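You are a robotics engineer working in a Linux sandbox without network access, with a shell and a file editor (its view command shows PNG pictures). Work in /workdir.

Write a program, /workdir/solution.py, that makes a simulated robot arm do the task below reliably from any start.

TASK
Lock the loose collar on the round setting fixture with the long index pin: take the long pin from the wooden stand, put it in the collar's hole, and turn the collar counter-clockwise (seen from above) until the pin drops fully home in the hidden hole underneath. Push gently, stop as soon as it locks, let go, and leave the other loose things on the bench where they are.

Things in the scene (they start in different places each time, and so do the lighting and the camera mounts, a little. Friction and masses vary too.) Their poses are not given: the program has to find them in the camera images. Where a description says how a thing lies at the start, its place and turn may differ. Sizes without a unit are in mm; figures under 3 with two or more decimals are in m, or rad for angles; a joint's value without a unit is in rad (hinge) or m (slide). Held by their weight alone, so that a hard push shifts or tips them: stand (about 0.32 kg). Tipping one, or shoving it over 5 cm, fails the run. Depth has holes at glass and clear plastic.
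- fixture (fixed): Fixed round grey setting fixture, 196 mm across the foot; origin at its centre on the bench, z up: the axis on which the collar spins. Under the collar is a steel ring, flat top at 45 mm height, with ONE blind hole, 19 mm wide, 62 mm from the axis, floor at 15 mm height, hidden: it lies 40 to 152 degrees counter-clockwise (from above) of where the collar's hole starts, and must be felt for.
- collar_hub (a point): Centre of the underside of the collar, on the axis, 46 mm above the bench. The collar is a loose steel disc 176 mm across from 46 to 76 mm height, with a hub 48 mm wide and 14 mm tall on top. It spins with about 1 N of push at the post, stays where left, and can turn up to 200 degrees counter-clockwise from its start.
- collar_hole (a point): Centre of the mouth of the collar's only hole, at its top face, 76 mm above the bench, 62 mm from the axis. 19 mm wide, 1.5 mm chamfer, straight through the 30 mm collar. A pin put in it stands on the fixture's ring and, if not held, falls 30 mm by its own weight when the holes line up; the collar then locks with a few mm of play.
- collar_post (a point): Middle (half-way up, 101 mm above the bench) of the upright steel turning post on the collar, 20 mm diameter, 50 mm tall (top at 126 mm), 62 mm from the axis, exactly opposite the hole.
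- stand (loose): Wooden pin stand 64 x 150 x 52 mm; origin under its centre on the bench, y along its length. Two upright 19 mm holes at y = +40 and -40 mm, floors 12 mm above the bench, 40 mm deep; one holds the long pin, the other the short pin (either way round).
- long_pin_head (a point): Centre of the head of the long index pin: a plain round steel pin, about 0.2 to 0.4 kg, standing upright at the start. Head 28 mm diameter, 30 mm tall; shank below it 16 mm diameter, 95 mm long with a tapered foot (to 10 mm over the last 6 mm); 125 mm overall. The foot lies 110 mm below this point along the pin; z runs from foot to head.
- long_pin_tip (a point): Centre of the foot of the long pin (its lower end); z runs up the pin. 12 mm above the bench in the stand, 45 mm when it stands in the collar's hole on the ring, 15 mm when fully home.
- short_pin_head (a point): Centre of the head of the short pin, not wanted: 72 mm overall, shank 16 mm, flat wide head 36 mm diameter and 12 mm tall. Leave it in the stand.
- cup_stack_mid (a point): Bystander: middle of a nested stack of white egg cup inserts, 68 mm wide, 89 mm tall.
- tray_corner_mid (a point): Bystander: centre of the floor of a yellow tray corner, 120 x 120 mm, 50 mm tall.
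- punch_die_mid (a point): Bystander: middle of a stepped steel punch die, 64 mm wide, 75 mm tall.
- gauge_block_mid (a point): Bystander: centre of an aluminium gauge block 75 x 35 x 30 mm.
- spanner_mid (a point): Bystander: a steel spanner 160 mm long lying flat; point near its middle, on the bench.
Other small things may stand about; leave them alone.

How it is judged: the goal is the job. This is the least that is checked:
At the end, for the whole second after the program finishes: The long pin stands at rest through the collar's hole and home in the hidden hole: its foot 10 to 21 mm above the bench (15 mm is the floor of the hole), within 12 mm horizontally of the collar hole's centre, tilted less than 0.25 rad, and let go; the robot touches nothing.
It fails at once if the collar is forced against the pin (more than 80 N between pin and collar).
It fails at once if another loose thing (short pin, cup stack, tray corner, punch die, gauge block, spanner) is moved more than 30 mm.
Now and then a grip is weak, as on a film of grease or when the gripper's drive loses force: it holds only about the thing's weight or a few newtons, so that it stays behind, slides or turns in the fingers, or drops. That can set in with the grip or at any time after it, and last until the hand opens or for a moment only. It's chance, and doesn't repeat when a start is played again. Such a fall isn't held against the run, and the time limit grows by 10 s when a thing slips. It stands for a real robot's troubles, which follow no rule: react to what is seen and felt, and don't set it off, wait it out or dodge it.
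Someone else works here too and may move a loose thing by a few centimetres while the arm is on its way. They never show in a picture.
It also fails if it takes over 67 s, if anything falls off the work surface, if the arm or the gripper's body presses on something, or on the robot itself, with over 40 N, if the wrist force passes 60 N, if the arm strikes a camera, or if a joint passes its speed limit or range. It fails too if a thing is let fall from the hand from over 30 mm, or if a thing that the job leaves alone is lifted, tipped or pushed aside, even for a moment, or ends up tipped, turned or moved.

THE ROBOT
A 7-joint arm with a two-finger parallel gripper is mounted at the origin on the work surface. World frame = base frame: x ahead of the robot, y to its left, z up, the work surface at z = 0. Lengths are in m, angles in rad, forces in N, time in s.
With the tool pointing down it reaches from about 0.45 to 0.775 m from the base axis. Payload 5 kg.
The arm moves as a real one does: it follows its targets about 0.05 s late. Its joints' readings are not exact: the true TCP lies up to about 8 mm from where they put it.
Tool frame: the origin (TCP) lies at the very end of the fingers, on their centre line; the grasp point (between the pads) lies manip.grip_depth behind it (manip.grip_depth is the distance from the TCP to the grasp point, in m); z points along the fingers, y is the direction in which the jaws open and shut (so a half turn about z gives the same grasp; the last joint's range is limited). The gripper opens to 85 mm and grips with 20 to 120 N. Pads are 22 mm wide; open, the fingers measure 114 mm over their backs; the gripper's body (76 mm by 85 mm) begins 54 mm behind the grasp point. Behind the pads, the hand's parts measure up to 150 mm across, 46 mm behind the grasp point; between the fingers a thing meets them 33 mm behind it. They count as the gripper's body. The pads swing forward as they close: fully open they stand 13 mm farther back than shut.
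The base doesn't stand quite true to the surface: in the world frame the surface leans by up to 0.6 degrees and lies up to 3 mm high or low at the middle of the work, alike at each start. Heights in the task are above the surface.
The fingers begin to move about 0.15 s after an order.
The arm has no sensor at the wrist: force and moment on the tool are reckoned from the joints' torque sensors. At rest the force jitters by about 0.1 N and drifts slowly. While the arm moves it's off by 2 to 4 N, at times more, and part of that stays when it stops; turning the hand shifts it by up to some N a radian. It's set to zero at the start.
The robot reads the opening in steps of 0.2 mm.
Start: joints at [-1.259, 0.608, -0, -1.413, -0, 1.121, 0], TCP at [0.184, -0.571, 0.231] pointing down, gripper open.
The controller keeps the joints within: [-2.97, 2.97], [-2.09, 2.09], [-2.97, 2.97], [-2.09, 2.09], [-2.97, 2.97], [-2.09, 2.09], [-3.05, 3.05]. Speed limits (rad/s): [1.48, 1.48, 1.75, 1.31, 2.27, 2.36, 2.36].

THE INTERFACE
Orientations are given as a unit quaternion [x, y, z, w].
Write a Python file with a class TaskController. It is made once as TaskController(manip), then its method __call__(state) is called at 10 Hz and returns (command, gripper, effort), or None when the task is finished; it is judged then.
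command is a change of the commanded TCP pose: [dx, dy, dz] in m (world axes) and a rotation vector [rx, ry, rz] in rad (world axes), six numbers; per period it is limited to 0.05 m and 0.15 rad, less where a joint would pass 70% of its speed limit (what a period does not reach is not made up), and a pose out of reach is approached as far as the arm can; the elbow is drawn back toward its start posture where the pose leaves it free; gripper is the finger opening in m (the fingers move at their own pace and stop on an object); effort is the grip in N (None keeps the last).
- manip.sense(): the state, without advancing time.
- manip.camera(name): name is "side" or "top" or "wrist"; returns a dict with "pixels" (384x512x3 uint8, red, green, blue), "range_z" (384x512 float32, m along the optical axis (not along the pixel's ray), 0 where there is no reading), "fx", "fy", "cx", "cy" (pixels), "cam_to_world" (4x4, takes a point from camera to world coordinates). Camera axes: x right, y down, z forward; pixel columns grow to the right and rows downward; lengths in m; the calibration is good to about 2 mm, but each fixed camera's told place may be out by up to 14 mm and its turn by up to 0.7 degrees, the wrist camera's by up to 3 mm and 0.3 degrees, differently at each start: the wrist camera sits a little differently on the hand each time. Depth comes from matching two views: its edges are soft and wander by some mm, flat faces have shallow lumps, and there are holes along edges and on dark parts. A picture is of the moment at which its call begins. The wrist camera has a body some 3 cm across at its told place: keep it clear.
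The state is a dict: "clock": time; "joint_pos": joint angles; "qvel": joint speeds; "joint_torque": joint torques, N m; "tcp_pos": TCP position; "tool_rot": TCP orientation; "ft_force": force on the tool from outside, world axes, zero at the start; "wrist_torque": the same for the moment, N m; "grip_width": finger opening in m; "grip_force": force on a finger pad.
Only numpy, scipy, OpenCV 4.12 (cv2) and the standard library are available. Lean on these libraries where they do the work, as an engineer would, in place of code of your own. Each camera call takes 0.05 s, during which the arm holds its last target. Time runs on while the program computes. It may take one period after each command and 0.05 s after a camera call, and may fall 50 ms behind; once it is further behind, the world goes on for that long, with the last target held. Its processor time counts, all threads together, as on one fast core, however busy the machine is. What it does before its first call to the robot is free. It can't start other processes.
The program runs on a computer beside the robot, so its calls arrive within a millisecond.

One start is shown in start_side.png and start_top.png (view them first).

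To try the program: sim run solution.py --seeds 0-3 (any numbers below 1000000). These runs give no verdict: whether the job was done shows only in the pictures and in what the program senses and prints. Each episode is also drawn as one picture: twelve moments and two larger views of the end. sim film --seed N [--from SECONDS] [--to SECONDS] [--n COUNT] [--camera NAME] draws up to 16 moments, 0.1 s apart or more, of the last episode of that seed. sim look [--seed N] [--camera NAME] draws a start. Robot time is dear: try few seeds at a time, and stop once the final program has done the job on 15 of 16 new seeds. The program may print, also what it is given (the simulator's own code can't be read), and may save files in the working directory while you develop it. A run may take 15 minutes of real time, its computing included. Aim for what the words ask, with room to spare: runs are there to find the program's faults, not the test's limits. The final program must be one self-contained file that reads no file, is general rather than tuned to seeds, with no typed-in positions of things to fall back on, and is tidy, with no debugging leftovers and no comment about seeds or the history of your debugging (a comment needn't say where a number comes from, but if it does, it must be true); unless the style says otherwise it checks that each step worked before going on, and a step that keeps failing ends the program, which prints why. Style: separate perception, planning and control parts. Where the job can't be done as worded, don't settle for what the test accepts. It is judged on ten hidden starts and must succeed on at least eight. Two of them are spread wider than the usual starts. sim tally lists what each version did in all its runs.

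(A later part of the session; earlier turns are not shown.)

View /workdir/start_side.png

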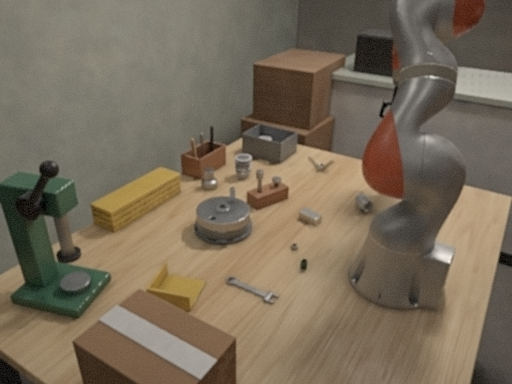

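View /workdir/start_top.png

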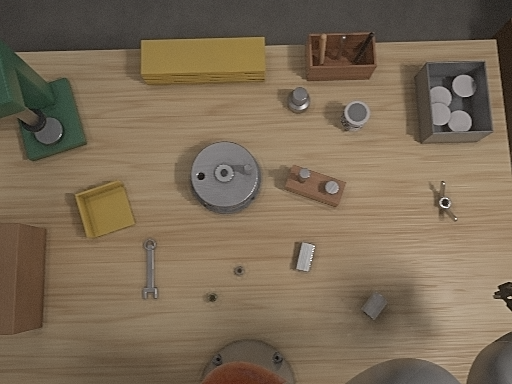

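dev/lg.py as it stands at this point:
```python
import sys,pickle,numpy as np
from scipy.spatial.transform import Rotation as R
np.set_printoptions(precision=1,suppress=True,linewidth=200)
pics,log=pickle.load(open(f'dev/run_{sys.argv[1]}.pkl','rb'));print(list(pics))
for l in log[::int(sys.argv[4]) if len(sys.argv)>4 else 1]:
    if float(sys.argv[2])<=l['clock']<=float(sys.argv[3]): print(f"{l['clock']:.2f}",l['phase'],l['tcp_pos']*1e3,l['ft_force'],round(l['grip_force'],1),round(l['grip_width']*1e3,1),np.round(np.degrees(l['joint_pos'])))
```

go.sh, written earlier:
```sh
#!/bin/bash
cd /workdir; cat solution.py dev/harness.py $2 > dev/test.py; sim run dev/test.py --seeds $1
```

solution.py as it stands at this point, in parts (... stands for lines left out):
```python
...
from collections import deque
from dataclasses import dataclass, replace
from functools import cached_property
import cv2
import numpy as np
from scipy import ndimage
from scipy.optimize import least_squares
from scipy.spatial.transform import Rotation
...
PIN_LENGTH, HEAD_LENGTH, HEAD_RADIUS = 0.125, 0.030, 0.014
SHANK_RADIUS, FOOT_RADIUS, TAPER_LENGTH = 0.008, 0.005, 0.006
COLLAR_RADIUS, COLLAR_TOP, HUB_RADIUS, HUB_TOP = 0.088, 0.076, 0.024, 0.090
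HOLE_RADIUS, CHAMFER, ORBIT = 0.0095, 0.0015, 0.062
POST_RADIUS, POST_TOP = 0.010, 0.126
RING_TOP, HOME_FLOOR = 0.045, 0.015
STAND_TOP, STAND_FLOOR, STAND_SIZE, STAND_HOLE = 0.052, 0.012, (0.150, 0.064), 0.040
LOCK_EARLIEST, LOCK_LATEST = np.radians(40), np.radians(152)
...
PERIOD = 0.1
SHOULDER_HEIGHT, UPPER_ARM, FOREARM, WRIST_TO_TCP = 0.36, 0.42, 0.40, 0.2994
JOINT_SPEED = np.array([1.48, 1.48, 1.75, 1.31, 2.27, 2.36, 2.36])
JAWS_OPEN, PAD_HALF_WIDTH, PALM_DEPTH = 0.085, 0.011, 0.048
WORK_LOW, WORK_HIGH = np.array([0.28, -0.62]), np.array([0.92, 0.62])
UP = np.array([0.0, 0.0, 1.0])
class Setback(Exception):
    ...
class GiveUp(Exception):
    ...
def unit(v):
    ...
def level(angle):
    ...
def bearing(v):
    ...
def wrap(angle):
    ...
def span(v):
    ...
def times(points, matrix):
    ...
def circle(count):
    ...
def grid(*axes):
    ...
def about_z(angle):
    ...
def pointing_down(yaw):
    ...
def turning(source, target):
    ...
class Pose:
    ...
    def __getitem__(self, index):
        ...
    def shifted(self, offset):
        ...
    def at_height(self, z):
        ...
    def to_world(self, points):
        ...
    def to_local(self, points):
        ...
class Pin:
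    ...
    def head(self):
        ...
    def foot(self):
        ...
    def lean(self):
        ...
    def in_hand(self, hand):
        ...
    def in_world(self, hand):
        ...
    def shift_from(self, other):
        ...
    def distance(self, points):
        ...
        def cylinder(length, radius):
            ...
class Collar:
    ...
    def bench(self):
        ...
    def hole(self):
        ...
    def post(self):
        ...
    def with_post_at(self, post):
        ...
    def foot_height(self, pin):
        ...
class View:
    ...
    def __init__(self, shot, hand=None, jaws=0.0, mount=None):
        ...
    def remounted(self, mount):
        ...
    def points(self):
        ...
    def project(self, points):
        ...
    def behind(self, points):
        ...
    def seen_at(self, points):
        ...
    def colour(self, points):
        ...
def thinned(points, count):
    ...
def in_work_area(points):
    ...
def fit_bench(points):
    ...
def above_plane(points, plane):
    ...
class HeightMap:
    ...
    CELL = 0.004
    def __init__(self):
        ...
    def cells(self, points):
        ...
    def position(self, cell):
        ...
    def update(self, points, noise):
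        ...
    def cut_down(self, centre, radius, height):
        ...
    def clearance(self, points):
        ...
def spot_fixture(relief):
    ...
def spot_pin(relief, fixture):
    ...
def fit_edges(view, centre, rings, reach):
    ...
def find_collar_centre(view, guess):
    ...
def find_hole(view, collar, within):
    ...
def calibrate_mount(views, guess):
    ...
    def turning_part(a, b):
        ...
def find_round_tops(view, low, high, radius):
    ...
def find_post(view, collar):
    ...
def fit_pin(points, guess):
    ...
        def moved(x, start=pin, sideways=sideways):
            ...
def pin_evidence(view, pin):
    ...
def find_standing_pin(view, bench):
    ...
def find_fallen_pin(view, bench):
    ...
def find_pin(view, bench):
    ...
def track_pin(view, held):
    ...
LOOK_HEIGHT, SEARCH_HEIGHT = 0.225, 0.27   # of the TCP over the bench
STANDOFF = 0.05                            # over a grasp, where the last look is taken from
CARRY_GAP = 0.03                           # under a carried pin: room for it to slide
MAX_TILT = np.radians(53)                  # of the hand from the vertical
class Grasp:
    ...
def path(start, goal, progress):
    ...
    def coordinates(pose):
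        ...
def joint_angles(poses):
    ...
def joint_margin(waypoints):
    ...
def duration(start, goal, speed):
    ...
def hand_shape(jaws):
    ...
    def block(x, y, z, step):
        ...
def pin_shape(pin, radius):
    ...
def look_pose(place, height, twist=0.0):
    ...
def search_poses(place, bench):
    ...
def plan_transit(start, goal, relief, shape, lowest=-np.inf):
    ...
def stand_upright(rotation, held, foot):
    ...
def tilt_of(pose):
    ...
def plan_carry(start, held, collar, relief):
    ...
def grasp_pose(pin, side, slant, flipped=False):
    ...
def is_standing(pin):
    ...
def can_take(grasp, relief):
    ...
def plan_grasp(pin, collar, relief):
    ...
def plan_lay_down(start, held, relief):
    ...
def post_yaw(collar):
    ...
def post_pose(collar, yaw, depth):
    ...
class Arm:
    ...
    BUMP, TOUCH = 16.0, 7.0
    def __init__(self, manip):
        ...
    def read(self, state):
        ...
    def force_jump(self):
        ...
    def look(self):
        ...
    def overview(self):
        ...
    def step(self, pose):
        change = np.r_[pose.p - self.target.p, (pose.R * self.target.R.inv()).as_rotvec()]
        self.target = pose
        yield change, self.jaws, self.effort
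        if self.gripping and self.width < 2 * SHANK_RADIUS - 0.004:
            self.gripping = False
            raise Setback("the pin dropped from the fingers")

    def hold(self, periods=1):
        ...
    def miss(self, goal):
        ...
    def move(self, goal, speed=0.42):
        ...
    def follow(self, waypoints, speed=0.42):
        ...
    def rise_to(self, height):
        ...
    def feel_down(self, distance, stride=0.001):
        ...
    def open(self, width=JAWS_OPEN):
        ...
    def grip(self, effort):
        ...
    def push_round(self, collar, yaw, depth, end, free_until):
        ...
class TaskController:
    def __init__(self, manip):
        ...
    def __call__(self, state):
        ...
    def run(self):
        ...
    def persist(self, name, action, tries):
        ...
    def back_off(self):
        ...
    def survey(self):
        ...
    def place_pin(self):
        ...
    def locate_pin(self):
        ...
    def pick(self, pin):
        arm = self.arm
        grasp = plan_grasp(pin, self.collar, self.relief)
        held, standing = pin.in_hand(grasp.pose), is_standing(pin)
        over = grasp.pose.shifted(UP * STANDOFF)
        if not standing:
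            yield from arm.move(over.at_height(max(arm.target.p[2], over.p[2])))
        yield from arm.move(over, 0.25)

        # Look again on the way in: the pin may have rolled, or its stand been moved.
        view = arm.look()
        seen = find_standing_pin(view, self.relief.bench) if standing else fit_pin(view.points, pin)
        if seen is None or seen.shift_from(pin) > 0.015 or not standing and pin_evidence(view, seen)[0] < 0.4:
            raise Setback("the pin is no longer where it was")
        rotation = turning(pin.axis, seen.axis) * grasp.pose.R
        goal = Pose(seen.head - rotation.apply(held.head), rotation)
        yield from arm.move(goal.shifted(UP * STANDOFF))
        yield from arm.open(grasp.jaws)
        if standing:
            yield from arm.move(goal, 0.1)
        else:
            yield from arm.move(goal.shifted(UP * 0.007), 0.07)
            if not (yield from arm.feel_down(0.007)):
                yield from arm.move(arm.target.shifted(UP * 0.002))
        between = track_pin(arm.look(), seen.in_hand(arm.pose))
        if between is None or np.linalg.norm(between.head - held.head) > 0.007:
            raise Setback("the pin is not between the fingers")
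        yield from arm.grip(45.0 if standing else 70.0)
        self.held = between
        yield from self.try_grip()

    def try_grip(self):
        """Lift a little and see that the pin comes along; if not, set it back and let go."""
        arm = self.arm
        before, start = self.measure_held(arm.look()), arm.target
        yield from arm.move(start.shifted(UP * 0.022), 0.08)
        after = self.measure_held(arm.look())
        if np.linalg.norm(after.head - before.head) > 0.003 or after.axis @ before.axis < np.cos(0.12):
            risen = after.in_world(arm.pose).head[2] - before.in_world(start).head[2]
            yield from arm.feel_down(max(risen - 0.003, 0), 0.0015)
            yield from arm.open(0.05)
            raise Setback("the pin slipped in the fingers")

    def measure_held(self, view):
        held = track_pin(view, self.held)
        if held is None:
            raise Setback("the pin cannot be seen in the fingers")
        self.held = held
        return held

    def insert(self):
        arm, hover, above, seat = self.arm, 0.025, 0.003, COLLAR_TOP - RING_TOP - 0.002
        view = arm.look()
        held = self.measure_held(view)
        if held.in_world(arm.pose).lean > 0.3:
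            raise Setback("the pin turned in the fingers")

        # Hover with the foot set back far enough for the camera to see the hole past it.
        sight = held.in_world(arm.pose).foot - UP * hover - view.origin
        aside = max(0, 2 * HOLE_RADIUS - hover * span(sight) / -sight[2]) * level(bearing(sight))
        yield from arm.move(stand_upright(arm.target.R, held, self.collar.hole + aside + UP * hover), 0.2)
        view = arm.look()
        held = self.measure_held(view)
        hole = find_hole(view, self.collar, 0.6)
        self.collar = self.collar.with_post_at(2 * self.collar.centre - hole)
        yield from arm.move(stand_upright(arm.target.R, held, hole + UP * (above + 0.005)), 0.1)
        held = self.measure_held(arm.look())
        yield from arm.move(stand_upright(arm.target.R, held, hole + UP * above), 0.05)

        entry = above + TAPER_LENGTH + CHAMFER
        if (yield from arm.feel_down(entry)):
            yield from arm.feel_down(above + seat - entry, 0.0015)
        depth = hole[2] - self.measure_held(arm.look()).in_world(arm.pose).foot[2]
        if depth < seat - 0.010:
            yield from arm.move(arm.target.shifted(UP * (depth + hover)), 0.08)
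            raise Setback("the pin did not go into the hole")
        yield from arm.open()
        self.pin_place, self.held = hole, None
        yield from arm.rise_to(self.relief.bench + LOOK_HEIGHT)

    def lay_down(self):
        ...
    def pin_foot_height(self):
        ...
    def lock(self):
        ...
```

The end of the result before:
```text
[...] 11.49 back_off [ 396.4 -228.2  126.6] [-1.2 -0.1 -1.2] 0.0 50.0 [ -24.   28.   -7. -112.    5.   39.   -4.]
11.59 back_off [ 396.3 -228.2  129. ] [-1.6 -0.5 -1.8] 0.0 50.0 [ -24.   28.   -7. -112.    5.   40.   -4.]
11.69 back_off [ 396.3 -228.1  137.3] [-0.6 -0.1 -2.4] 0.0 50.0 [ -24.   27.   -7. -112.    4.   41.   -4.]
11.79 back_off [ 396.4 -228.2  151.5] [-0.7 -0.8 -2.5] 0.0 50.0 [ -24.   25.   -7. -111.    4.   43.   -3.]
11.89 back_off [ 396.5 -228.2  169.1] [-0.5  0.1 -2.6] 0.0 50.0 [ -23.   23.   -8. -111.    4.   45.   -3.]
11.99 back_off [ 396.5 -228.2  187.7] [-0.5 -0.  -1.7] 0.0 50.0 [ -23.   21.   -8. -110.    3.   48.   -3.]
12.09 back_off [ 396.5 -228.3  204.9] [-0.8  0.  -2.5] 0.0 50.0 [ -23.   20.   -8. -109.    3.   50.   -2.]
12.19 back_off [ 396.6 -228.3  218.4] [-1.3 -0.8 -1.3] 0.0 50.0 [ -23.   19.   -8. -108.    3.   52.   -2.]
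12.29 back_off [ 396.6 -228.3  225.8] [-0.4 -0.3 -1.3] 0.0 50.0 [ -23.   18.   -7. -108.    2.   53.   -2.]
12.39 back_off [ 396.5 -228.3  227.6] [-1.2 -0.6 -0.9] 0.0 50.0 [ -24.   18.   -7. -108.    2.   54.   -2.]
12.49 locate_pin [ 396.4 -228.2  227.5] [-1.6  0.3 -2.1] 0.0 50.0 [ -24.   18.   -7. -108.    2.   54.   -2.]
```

```bash
cd /workdir; python3 - <<'E'
s=open('solution.py').read()
def rep(a,b):
    global s
    assert s.count(a)==1,a
    s=s.replace(a,b)
def between(a,b,new):
    global s
    i=s.index(a);j=s.index(b,i);s=s[:i]+new+s[j:]
between('''        self.held = between
''','''    def measure_held''','''        self.held = between
        yield from self.lift([0.022] + [HUB_TOP + CARRY_GAP - STAND_FLOOR] * standing)

    def lift(self, stages):
        """Lift straight up, checking at each stage that the grip holds; if not, set the pin back."""
        arm = self.arm
        start, first = arm.target, self.measure_held(arm.look())
        for height in stages:
            yield from arm.move(start.shifted(UP * height), 0.25)
            held = self.measure_held(arm.look())
            if (arm.pad_force < arm.effort / 2 or np.linalg.norm(held.head - first.head) > 0.003
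                    or held.axis @ first.axis < np.cos(0.12)):
                yield from self.set_back(first.in_world(start))
                raise Setback("the grip was weak and the pin has been set back")

    def set_back(self, resting):
        """Lower a sliding pin by stages, each short enough to be safe if it drops out meanwhile."""
        arm = self.arm
        for _ in range(8):
            pin = self.held.in_world(arm.pose)
            height = pin.head[2] - resting.head[2]
            if height < 0.008:
                break
            aside = (resting.foot - pin.foot) * [1, 1, 0] * is_standing(resting)
            stage = max(height - 0.055, min(height - 0.004, 0.015))
            yield from arm.move(arm.target.shifted(aside - UP * stage), 0.2)
            self.measure_held(arm.look())
        else:
            raise Setback("the pin could not be set back")
        yield from arm.open(0.05)

''')
between('''    def insert(self):''','''        entry = above''','''    def insert(self):
        arm, above, seat = self.arm, 0.003, COLLAR_TOP - RING_TOP - 0.002
        view = arm.look()
        held = self.measure_held(view)
        pin = held.in_world(arm.pose)
        if pin.lean > 0.3:
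            raise Setback("the pin turned in the fingers")

        # Measure foot and hole in one picture, from a height at which the pin just leaves the hole in view.
        sight = pin.foot - view.origin
        hover = np.clip(1.8 * HOLE_RADIUS * -sight[2] / max(span(sight), 0.01), 0.02, 0.07)
        if not 0.9 * hover < pin.foot[2] - self.collar.hole[2] < 1.5 * hover:
            yield from arm.move(stand_upright(arm.target.R, held, self.collar.hole + UP * hover), 0.2)
            view = arm.look()
            held = self.measure_held(view)
        hole = find_hole(view, self.collar, 0.6)
        self.collar = self.collar.with_post_at(2 * self.collar.centre - hole)
        yield from arm.move(stand_upright(arm.target.R, held, hole + UP * (above + 0.007)), 0.2)
        held = self.measure_held(arm.look())
        yield from arm.move(stand_upright(arm.target.R, held, hole + UP * above), 0.05)

''')
rep("arm.target.shifted(UP * (depth + hover))","arm.target.shifted(UP * (depth + CARRY_GAP))")
rep("self.width < 2 * SHANK_RADIUS - 0.004","self.width < 2 * HEAD_RADIUS - 0.007")
rep('''        if self.gripping and''','''        if self.gripping and''')
open('solution.py','w').write(s)
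E
sed -i "s/try_grip/lift/g" dev/harness.py
cat > dev/drop.py <<'E'
def _hack(s,r):
    if r is None: return r
    if not hasattr(s,'k'):
        s.k=0; s.frac=np.random.default_rng().uniform(0.15,0.75); s.y0=None
    if s.phase=='carry' and s.k==0:
        y=s.arm.pose.p[1]
        if s.y0 is None: s.y0=y
        if (y-s.y0)/(s.collar.hole[1]-s.y0)>s.frac: s.k=1; print('DROP at',s.t,np.round(s.arm.pose.p*1e3))
    if 0<s.k<3:
        s.k+=1; return r[0],0.034,r[2]
    return r
TaskController.hack=_hack
E
dev/go.sh 4-6 dev/drop.py
```

```text
seed 4: stopped at 10.60 s: the program stopped with an error, or used up its computing time (10.6 s, 0.8 s of it while the program computed)
  peaks (forces smoothed over 0.04 s; joint_speed as a share of its limit): {'wrist_N': 3.07, 'joint_speed': 0.49}
  printed:
    Traceback (most recent call last):
      File "/workdir/dev/test.py", line 1155, in __call__
        r=s.hack(super().__call__(st))
                 ~~~~~~~~~~~~~~~~^^^^
      File "/workdir/dev/test.py", line 880, in __call__
        return next(self.commands, None)
      File "/workdir/dev/test.py", line 885, in run
        yield from self.persist("putting the pin in the collar", self.place_pin, 7)
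      File "/workdir/dev/test.py", line 897, in persist
        return (yield from action())
                ^^^^^^^^^^^^^^^^^^^
      File "/workdir/dev/test.py", line 946, in place_pin
        yield from self.pick(pin)
      File "/workdir/dev/test.py", line 1145, in g
        r=yield from f(*a)
          ^^^^^^^^^^^^^^^^
      File "/workdir/dev/test.py", line 1003, in pick
        yield from self.lift([0.022] + [HUB_TOP + CARRY_GAP - STAND_FLOOR] * standing)
                                       ~~~~~~~~~~~~~~~~~~~~~~~~~~~~~~~~~~~~^~~~~~~~~~
    TypeError: can't multiply sequence by non-int of type 'numpy.bool'
seed 5: stopped at 11.02 s: the program stopped with an error, or used up its computing time (11.02 s, 1.02 s of it while the program computed)
  peaks (forces smoothed over 0.04 s; joint_speed as a share of its limit): {'wrist_N': 3.6, 'joint_speed': 0.49}
  printed:
    Traceback (most recent call last):
      File "/workdir/dev/test.py", line 1155, in __call__
        r=s.hack(super().__call__(st))
                 ~~~~~~~~~~~~~~~~^^^^
      File "/workdir/dev/test.py", line 880, in __call__
        return next(self.commands, None)
      File "/workdir/dev/test.py", line 885, in run
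        yield from self.persist("putting the pin in the collar", self.place_pin, 7)
      File "/workdir/dev/test.py", line 897, in persist
        return (yield from action())
                ^^^^^^^^^^^^^^^^^^^
      File "/workdir/dev/test.py", line 946, in place_pin
        yield from self.pick(pin)
      File "/workdir/dev/test.py", line 1145, in g
        r=yield from f(*a)
          ^^^^^^^^^^^^^^^^
      File "/workdir/dev/test.py", line 1003, in pick
        yield from self.lift([0.022] + [HUB_TOP + CARRY_GAP - STAND_FLOOR] * standing)
                                       ~~~~~~~~~~~~~~~~~~~~~~~~~~~~~~~~~~~~^~~~~~~~~~
    TypeError: can't multiply sequence by non-int of type 'numpy.bool'
seed 6: stopped at 11.06 s: the program stopped with an error, or used up its computing time (11.06 s, 0.96 s of it while the program computed)
  peaks (forces smoothed over 0.04 s; joint_speed as a share of its limit): {'wrist_N': 4.41, 'joint_speed': 0.49}
  printed:
    Traceback (most recent call last):
      File "/workdir/dev/test.py", line 1155, in __call__
        r=s.hack(super().__call__(st))
                 ~~~~~~~~~~~~~~~~^^^^
      File "/workdir/dev/test.py", line 880, in __call__
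        return next(self.commands, None)
      File "/workdir/dev/test.py", line 885, in run
        yield from self.persist("putting the pin in the collar", self.place_pin, 7)
      File "/workdir/dev/test.py", line 897, in persist
        return (yield from action())
                ^^^^^^^^^^^^^^^^^^^
      File "/workdir/dev/test.py", line 946, in place_pin
        yield from self.pick(pin)
      File "/workdir/dev/test.py", line 1145, in g
        r=yield from f(*a)
          ^^^^^^^^^^^^^^^^
      File "/workdir/dev/test.py", line 1003, in pick
        yield from self.lift([0.022] + [HUB_TOP + CARRY_GAP - STAND_FLOOR] * standing)
                                       ~~~~~~~~~~~~~~~~~~~~~~~~~~~~~~~~~~~~^~~~~~~~~~
    TypeError: can't multiply sequence by non-int of type 'numpy.bool'
seed 4 drawn, picture: /workdir/pics/film_18_4.png
seed 5 drawn, picture: /workdir/pics/film_18_5.png
seed 6 drawn, picture: /workdir/pics/film_18_6.png
3 run
```

```bash
cd /workdir; wc -l solution.py; sed -i 's/self.lift(\[0.022\] + \[HUB_TOP + CARRY_GAP - STAND_FLOOR\] \* standing)/self.lift([0.022, HUB_TOP + CARRY_GAP - STAND_FLOOR] if standing else [0.022])/' solution.py; dev/go.sh 4-5 dev/drop.py
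```

```text
1127 solution.py
seed 4: ran (19.84 s, 2.44 s of it while the program computed)
  peaks (forces smoothed over 0.04 s; joint_speed as a share of its limit): {'wrist_N': 5.03, 'joint_speed': 0.49}
  printed:
    DROP at 12.9417 [620. -66. 211.]
    Setback in putting the pin in the collar: the pin dropped from the fingers
    Setback in putting the pin in the collar: the hand cannot get at the pin
    Setback in putting the pin in the collar: the hand cannot get at the pin
    Setback in putting the pin in the collar: the hand cannot get at the pin
    Setback in putting the pin in the collar: the hand cannot get at the pin
    Setback in putting the pin in the collar: the hand cannot get at the pin
    Setback in putting the pin in the collar: the hand cannot get at the pin
    Gave up putting the pin in the collar after 7 tries: the hand cannot get at the pin
    survey@0.0 locate_pin@5.5 [[ 626. -296.  122.] [ 0.   -0.02 -1.  ]] pick@7.3 lift@10.2 back_off@13.4 locate_pin@14.5 [[550. 107.  86.] [ 0.48 -0.88 -0.04]] pick@14.8 back_off@14.8 locate_pin@15.6 [[550. 107.  86.] [ 0.48 -0.88 -0.04]] pick@16.1 back_off@16.1 locate_pin@16.5 [[550. 107.  86.] [ 0.48 -0.88 -0.04]] pick@16.5 back_off@16.5 locate_pin@17.0 [[550. 107.  86.] [ 0.48 -0.88 -0.04]] pick@17.0 back_off@17.0 locate_pin@17.5 [[550. 107.  86.] [ 0.48 -0.88 -0.04]] pick@17.5 back_off@17.5 locate_pin@18.1 [[550. 107.  86.] [ 0.48 -0.88 -0.04]] pick@18.1
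    run_17274386 centre [546.  37.  73.] start 80 turned 1 maxpad 0
seed 5: ran (36.86 s, 2.81 s of it while the program computed)
  peaks (forces smoothed over 0.04 s; joint_speed as a share of its limit): {'wrist_N': 8.0, 'joint_speed': 0.51}
  printed:
    DROP at 12.7833 [582. -84. 211.]
    Setback in putting the pin in the collar: the pin dropped from the fingers
    Setback in putting the pin in the collar: the hand cannot get at the pin
    Setback in putting the pin in the collar: the hand cannot get at the pin
    Setback in putting the pin in the collar: the hand cannot get at the pin
    Setback in putting the pin in the collar: the hand cannot get at the pin
    Setback in putting the pin in the collar: the hand cannot get at the pin
    Setback in putting the pin in the collar: the hand cannot get at the pin
    Gave up putting the pin in the collar after 7 tries: the hand cannot get at the pin
    survey@0.0 locate_pin@5.7 [[ 542. -224.  123.] [ 0.01 -0.02 -1.  ]] pick@7.5 lift@10.3 back_off@13.3 locate_pin@14.4 [[703.  25.  15.] [-0.9  -0.44 -0.07]] pick@14.7 lift@22.8 lay_down@23.4 locate_pin@29.3 [[655. -79.  15.] [-0.12 -0.99 -0.06]] pick@31.2 back_off@31.2 locate_pin@31.8 [[656. -79.  14.] [-0.12 -0.99 -0.05]] pick@32.3 back_off@32.3 locate_pin@32.8 [[655. -78.  15.] [-0.12 -0.99 -0.05]] pick@33.1 back_off@33.1 locate_pin@33.7 [[655. -78.  15.] [-0.12 -0.99 -0.05]] pick@34.0 back_off@34.0 locate_pin@34.5 [[655. -78.  15.] [-0.12 -0.99 -0.06]] pick@34.5 back_off@34.5 locate_pin@34.9 [[655. -79.  15.] [-0.12 -0.99 -0.06]] pick@35.2
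    run_17295121 centre [526. 161.  74.] start 69 turned 1 maxpad 0
seed 4 drawn, picture: /workdir/pics/film_20_4.png
seed 5 drawn, picture: /workdir/pics/film_20_5.png
2 run
```

```bash
cd /workdir; cat > dev/rgb.py <<'E'
import sys,pickle,numpy as np,cv2
t=[]
for a in sys.argv[1:]:
    n,*ix=a.split(':');pics,_=pickle.load(open(f'dev/run_{n}.pkl','rb'));ks=list(pics)
    for i in ix:
        im=pics[ks[int(i)]]['pixels'][...,::-1].copy();cv2.putText(im,n+' '+ks[int(i)],(5,18),0,.6,(0,0,255),2);t.append(im)
while len(t)%3:t.append(t[0]*0)
cv2.imwrite('dev/a.png',np.vstack([np.hstack(t[i:i+3]) for i in range(0,len(t),3)]))
E
python3 dev/lg.py 17295121 12.5 31 4; python3 dev/rgb.py 17274386:8 17295121:8:9:10:11:12:13:14:15; sed -n 1,12p solution.py | cat -A | head -5; grep -c '^$' solution.py
```

View /workdir/dev/a.png

```text
['3.7_0', '5.7_1', '7.5_2', '8.2_3', '9.5_4', '10.3_5', '10.9_6', '11.8_7', '11.8_8', '14.7_9', '19.6_10', '22.1_11', '22.8_12', '23.4_13', '23.4_14', '25.6_15', '31.2_16', '32.3_17', '33.1_18', '34.0_19', '34.5_20', '35.2_21']
12.58 carry [ 570.1 -142.9  210.8] [-0.6 -3.3 -1.5] 44.4 27.0 [-14.  34.   0. -86.  -1.  59.   1.]
12.98 carry [588.5 -18.5 210.8] [-0.9 -3.   0.2] 0.0 32.8 [ -4.  34.   4. -85.  -3.  60.   3.]
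13.38 back_off [581.8  95.9 210.9] [-1.  -1.7 -0.7] 0.0 0.4 [  5.  35.   7. -85.  -5.  61.   4.]
13.78 back_off [582.1  94.5 210.9] [-1.  -2.9 -0.8] 0.0 20.8 [  6.  35.   6. -85.  -4.  61.   3.]
14.18 back_off [582.   94.5 217.3] [-0.4 -2.4 -0. ] 0.0 50.0 [  6.  34.   5. -84.  -4.  61.   3.]
14.58 locate_pin [582.1  94.5 223.1] [-1.5 -2.4 -0.8] 0.0 55.9 [  6.  34.   4. -84.  -3.  62.   2.]
15.36 pick [584.4  93.4 223.1] [-0.8 -2.8 -0.4] 0.0 85.1 [  7.  34.   3. -83.  -2.  63.   4.]
15.76 pick [595.7  88.3 223.1] [-0.3 -2.  -0.3] 0.0 85.1 [  9.  36.  -0. -81.   0.  63.  17.]
16.16 pick [613.8  79.4 223.1] [-0.4 -1.7 -0.2] 0.0 85.1 [ 11.  38.  -5. -77.   4.  65.  38.]
16.56 pick [635.6  67.8 223.1] [ 0.5 -0.1 -0.2] 0.0 85.1 [ 12.  41. -11. -73.   7.  67.  63.]
16.96 pick [658.2  54.6 223.1] [ 1.  -0.5 -0.9] 0.0 85.1 [ 13.  44. -15. -68.  11.  70.  90.]
17.36 pick [678.7  41.6 223.1] [ 2.2 -0.3  0.5] 0.0 85.1 [ 13.  47. -18. -63.  14.  72. 116.]
17.76 pick [694.4  31.  223.1] [ 2.5 -0.6 -1.1] 0.0 85.1 [ 12.  49. -19. -59.  15.  74. 136.]
18.16 pick [702.7  25.1 223.1] [ 2.2 -1.8  0.5] 0.0 85.1 [ 11.  50. -19. -57.  15.  75. 148.]
18.56 pick [703.6  24.5 213.2] [ 2.9 -1.5  1. ] 0.0 85.1 [  9.  51. -16. -57.  13.  74. 150.]
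18.96 pick [703.5  24.5 136.9] [ 2.7 -1.3  0.6] 0.0 85.1 [  8.  55. -13. -61.  11.  66. 150.]
19.36 pick [703.3  24.5  62.5] [ 3.7 -0.8 -0.4] 0.0 85.1 [  7.  60. -10. -62.  10.  59. 151.]
19.81 pick [703.2  24.9  54.2] [ 4.2 -1.9  1.1] 0.0 85.1 [  6.  61.  -9. -62.   9.  58. 151.]
20.21 pick [703.2  25.   54.1] [ 3.4 -1.9  0.9] 0.0 65.9 [  6.  61.  -7. -62.   7.  58. 152.]
20.61 pick [703.2  25.   47. ] [ 3.1 -2.1  0.3] 0.0 55.0 [  5.  61.  -6. -61.   6.  58. 153.]
21.01 pick [703.2  25.   22.9] [ 3.8 -2.3  0.6] 0.0 55.0 [  5.  63.  -5. -61.   5.  56. 153.]
21.41 pick [703.1  25.   11.1] [ 3.7 -1.2  0.9] 0.0 55.0 [  4.  64.  -4. -61.   5.  55. 154.]
21.81 pick [703.2  25.    7.6] [ 3.1 -1.2 -0.2] 0.0 55.0 [  4.  65.  -4. -61.   4.  55. 154.]
22.36 pick [703.2  25.    4.1] [ 3.4 -0.9  0.3] 0.0 55.0 [  4.  65.  -3. -61.   3.  54. 154.]
22.76 pick [703.2  25.    4.3] [ 2.9 -0.8  4.9] 69.2 25.9 [  3.  65.  -3. -61.   3.  54. 155.]
23.29 lift [703.2  25.   24.8] [ 2.  -1.  -3.2] 68.9 25.9 [  3.  63.  -2. -61.   2.  56. 155.]
23.86 lay_down [703.   25.   47.5] [ 2.6 -1.3 -3.3] 68.9 25.9 [  3.  61.  -2. -62.   2.  58. 155.]
24.26 lay_down [702.7  24.   67.4] [ 3.6 -2.1 -3.5] 68.9 25.9 [  3.  59.  -2. -62.   2.  59. 155.]
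24.66 lay_down [691.   -6.2  67.4] [ 2.5 -0.8 -2.6] 68.9 25.9 [ -1.  58.   2. -65.  -2.  57. 138.]
25.06 lay_down [669.4 -52.5  67.4] [ 2.  -0.4 -3.2] 68.9 25.9 [ -8.  56.   6. -70.  -7.  55. 112.]
25.46 lay_down [655.3 -78.6  67.4] [ 1.4  0.  -3.2] 68.9 25.9 [-11.  54.   8. -73.  -9.  54.  96.]
25.99 lay_down [655.1 -79.1  45.8] [ 0.9 -1.  -3.4] 68.9 25.9 [-11.  56.   7. -73.  -8.  52.  95.]
26.39 lay_down [654.7 -79.   12.6] [ 2.5 -0.1 -2. ] 68.9 25.9 [-10.  59.   6. -73.  -7.  49.  95.]
26.79 lay_down [654.9 -79.1   9.3] [ 0.3  0.5 -2.1] 68.9 25.9 [ -9.  59.   5. -72.  -6.  48.  94.]
27.19 lay_down [654.9 -79.1   5.3] [ 2.2 -0.4 -2.3] 68.9 25.9 [ -9.  60.   4. -72.  -6.  48.  94.]
27.59 lay_down [654.9 -79.1   5.9] [ 1.7 -0.2  0.1] 0.0 31.7 [ -9.  60.   3. -72.  -5.  48.  93.]
27.99 lay_down [654.8 -79.   14. ] [ 2.2 -0.3 -0.1] 0.0 55.0 [ -8.  59.   3. -73.  -4.  49.  93.]
28.39 lay_down [655.  -79.1  82. ] [ 1.8 -0.4  0. ] 0.0 55.0 [ -8.  53.   3. -73.  -3.  54.  92.]
28.79 lay_down [655.1 -79.1 171.6] [ 1.3 -0.9 -0.6] 0.0 55.0 [ -8.  46.   2. -71.  -3.  63.  92.]
29.19 lay_down [655.1 -79.1 222.1] [ 1.6 -0.8  0.3] 0.0 55.0 [ -8.  43.   2. -68.  -2.  69.  91.]
29.59 locate_pin [655.  -79.1 223.1] [ 0.9 -0.8 -0.5] 0.0 74.8 [ -8.  43.   3. -68.  -3.  69.  86.]
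29.99 locate_pin [655.1 -79.1 223.1] [ 0.7 -0.9  1. ] 0.0 85.1 [-11.  43.   7. -68.  -6.  69.  66.]
30.39 locate_pin [655.2 -79.2 223.1] [ 0.1 -0.9  0.8] 0.0 85.1 [-13.  44.  12. -68.  -9.  69.  39.]
30.79 locate_pin [655.2 -79.2 223.1] [-1.  -2.3  0.4] 0.0 85.1 [-15.  44.  15. -68. -11.  69.  15.]
"""Lock the collar of the setting fixture with the long index pin.$
$
The top camera finds the fixture and the pin roughly, the wrist camera exactly.$
The pin is stood in the collar's hole and let go.  The jaws then straddle the$
turning post without gripping it and push it round until the pad feels the$
205
```

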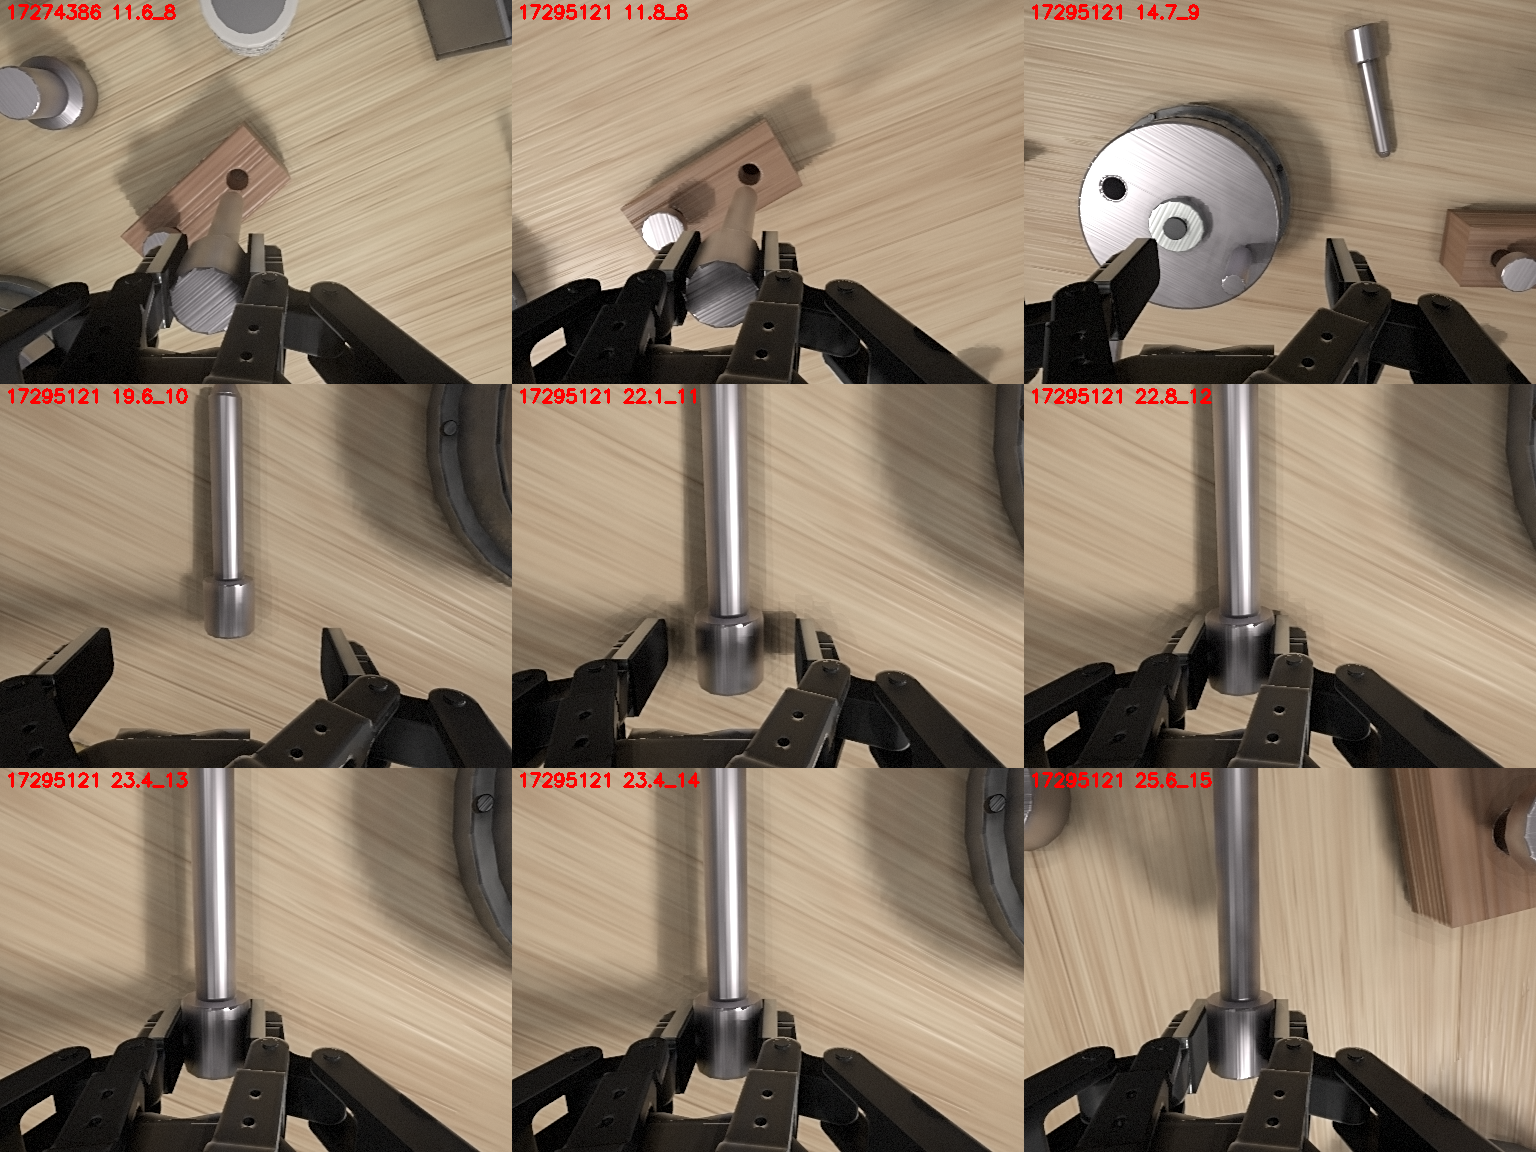

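```bash
cd /workdir; cat > dev/t5.py <<'E'
import sys,time,pickle;sys.path.insert(0,'.')
from solution import *
np.set_printoptions(precision=1,suppress=True,linewidth=200)
def V(c):
    st=c['st'];m=c['mount'];return View(c,Pose(st['tcp_pos'],Rotation.from_quat(st['tool_rot'])),st['grip_width'],m and Pose(m[0],Rotation.from_quat(m[1])))
out=[]
for n,i,col in (('17274386',9,Collar(np.array([.546,.037,.073]),1.4)),('17295121',16,Collar(np.array([.526,.161,.074]),1.2))):
    pics,_=pickle.load(open(f'dev/run_{n}.pkl','rb'));v=V(list(pics.values())[i])
    r=HeightMap();r.bench=col.bench;r.update(v.points,.004);pin=find_fallen_pin(v,col.bench);print(pin,pin_evidence(v,pin),fit_bench(v.points))
    im=cv2.applyColorMap(np.clip(r.heights/.15*255,0,255).astype(np.uint8),cv2.COLORMAP_TURBO)[::-1,::-1]
    out.append(np.hstack([v.shot['pixels'][...,::-1],cv2.resize(im,(744,384),interpolation=0)]))
    for sl in (45,50,40,90):
      for j in (.055,.042):
        g=grasp_pose(pin,UP,min(np.radians(sl),pin.lean));P=g.to_world(hand_shape(j));b=r.heights[r.cells(P)];gap=np.where(b>0,P[:,2]-r.bench-b,9);k=gap.argmin()
        print(sl,j,tilt_of(g),gap[k]*1e3,hand_shape(j)[k]*1e3,b[k],joint_margin([g.at_height(.225),g]),np.degrees(joint_angles(path(g,g,[0]))),plan_carry(g,pin.in_hand(g),col,r) is not None)
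cv2.imwrite('dev/a.png',np.vstack(out))
E
OMP_NUM_THREADS=1 python3 dev/t5.py
```

View /workdir/dev/a.png

```text
Pin(top=array([0.5, 0.1, 0.1]), axis=array([ 0.5, -0.9, -0. ])) (np.float64(0.9888888888888889), np.float64(0.0), np.float64(1.0)) [ 0. -0. -0.]
45 0.055 0.7437491949169752 -128.02128800350843 [ 3.7 43.5  0. ] 0.21676752 0.3508581080609783 [[ 31.4  48.6   0.  -98.  -57.3  53.5 136.8]] False
45 0.042 0.7437491949169752 -179.68661426107997 [ 11. -20.   0.] 0.2733979 0.3508581080609783 [[ 31.4  48.6   0.  -98.  -57.3  53.5 136.8]] False
50 0.055 0.6564827323172592 -128.99980954147742 [ 3.7 43.5  0. ] 0.21676752 0.3488176069178073 [[ 29.3  46.8   0.  -98.3 -52.9  49.9 131.6]] False
50 0.042 0.6564827323172592 -181.1543965680334 [ 11. -20.   0.] 0.2733979 0.3488176069178073 [[ 29.3  46.8   0.  -98.3 -52.9  49.9 131.6]] False
40 0.055 0.8310156575166918 -127.11834047293036 [ 3.7 43.5  0. ] 0.21676752 0.35475430072030645 [[ 33.3  50.8   0.  -97.3 -60.9  57.3 141.3]] False
40 0.042 0.8310156575166918 -178.33219296521284 [ 11. -20.   0.] 0.2733979 0.35475430072030645 [[ 33.3  50.8   0.  -97.3 -60.9  57.3 141.3]] False
90 0.055 2.1073424255447017e-08 -149.51189784798459 [ 20.  -27.5 -45. ] 0.27332804 0.4335695957670085 [[ 11.   43.1   0.  -93.8   0.   43.2  72.6]] False
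90 0.042 2.1073424255447017e-08 -145.4261186579211 [ 20. -21. -45.] 0.26924226 0.4335695957670085 [[ 11.   43.1   0.  -93.8   0.   43.2  72.6]] False
Pin(top=array([ 0.7, -0.1,  0. ]), axis=array([-0.1, -1. , -0.1])) (np.float64(1.0), np.float64(0.0), np.float64(1.0)) [ 0. -0. -0.]
45 0.055 0.7282246392241805 -231.64323196213303 [-11.   32.2  -8. ] 0.2438329 0.5896419393556762 [[  9.4  69.5   0.  -63.3 -43.5  68.2 130.7]] True
45 0.042 0.7282246392241805 -243.7379723062082 [ 3.7 20.   0. ] 0.25971812 0.5896419393556762 [[  9.4  69.5   0.  -63.3 -43.5  68.2 130.7]] True
50 0.055 0.6409581766244634 -242.31355962550708 [-3.7 26.5  0. ] 0.25291744 0.6314556491554701 [[  7.8  67.3   0.  -65.3 -39.9  64.4 127.9]] True
50 0.042 0.6409581766244634 -244.72917372373556 [ 3.7 20.   0. ] 0.25971812 0.6314556491554701 [[  7.8  67.3   0.  -65.3 -39.9  64.4 127.9]] True
40 0.055 0.815491101823897 -246.69862687989396 [-11.   26.5   0. ] 0.25291744 0.545142912448886 [[ 10.8  72.    0.  -61.  -46.8  72.2 132.9]] True
40 0.042 0.815491101823897 -246.69862687989396 [-11.   25.7   0. ] 0.25291744 0.545142912448886 [[ 10.8  72.    0.  -61.  -46.8  72.2 132.9]] True
90 0.055 1.4901161193847656e-08 -246.69862687989396 [ 3.7 26.5  0. ] 0.25291744 0.5364000334906356 [[ -6.9  59.7   0.  -72.3   0.   47.9  89.9]] False
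90 0.042 1.4901161193847656e-08 -254.92585599824113 [-11.  20.   0.] 0.26114467 0.5364000334906356 [[ -6.9  59.7   0.  -72.3   0.   47.9  89.9]] False
```

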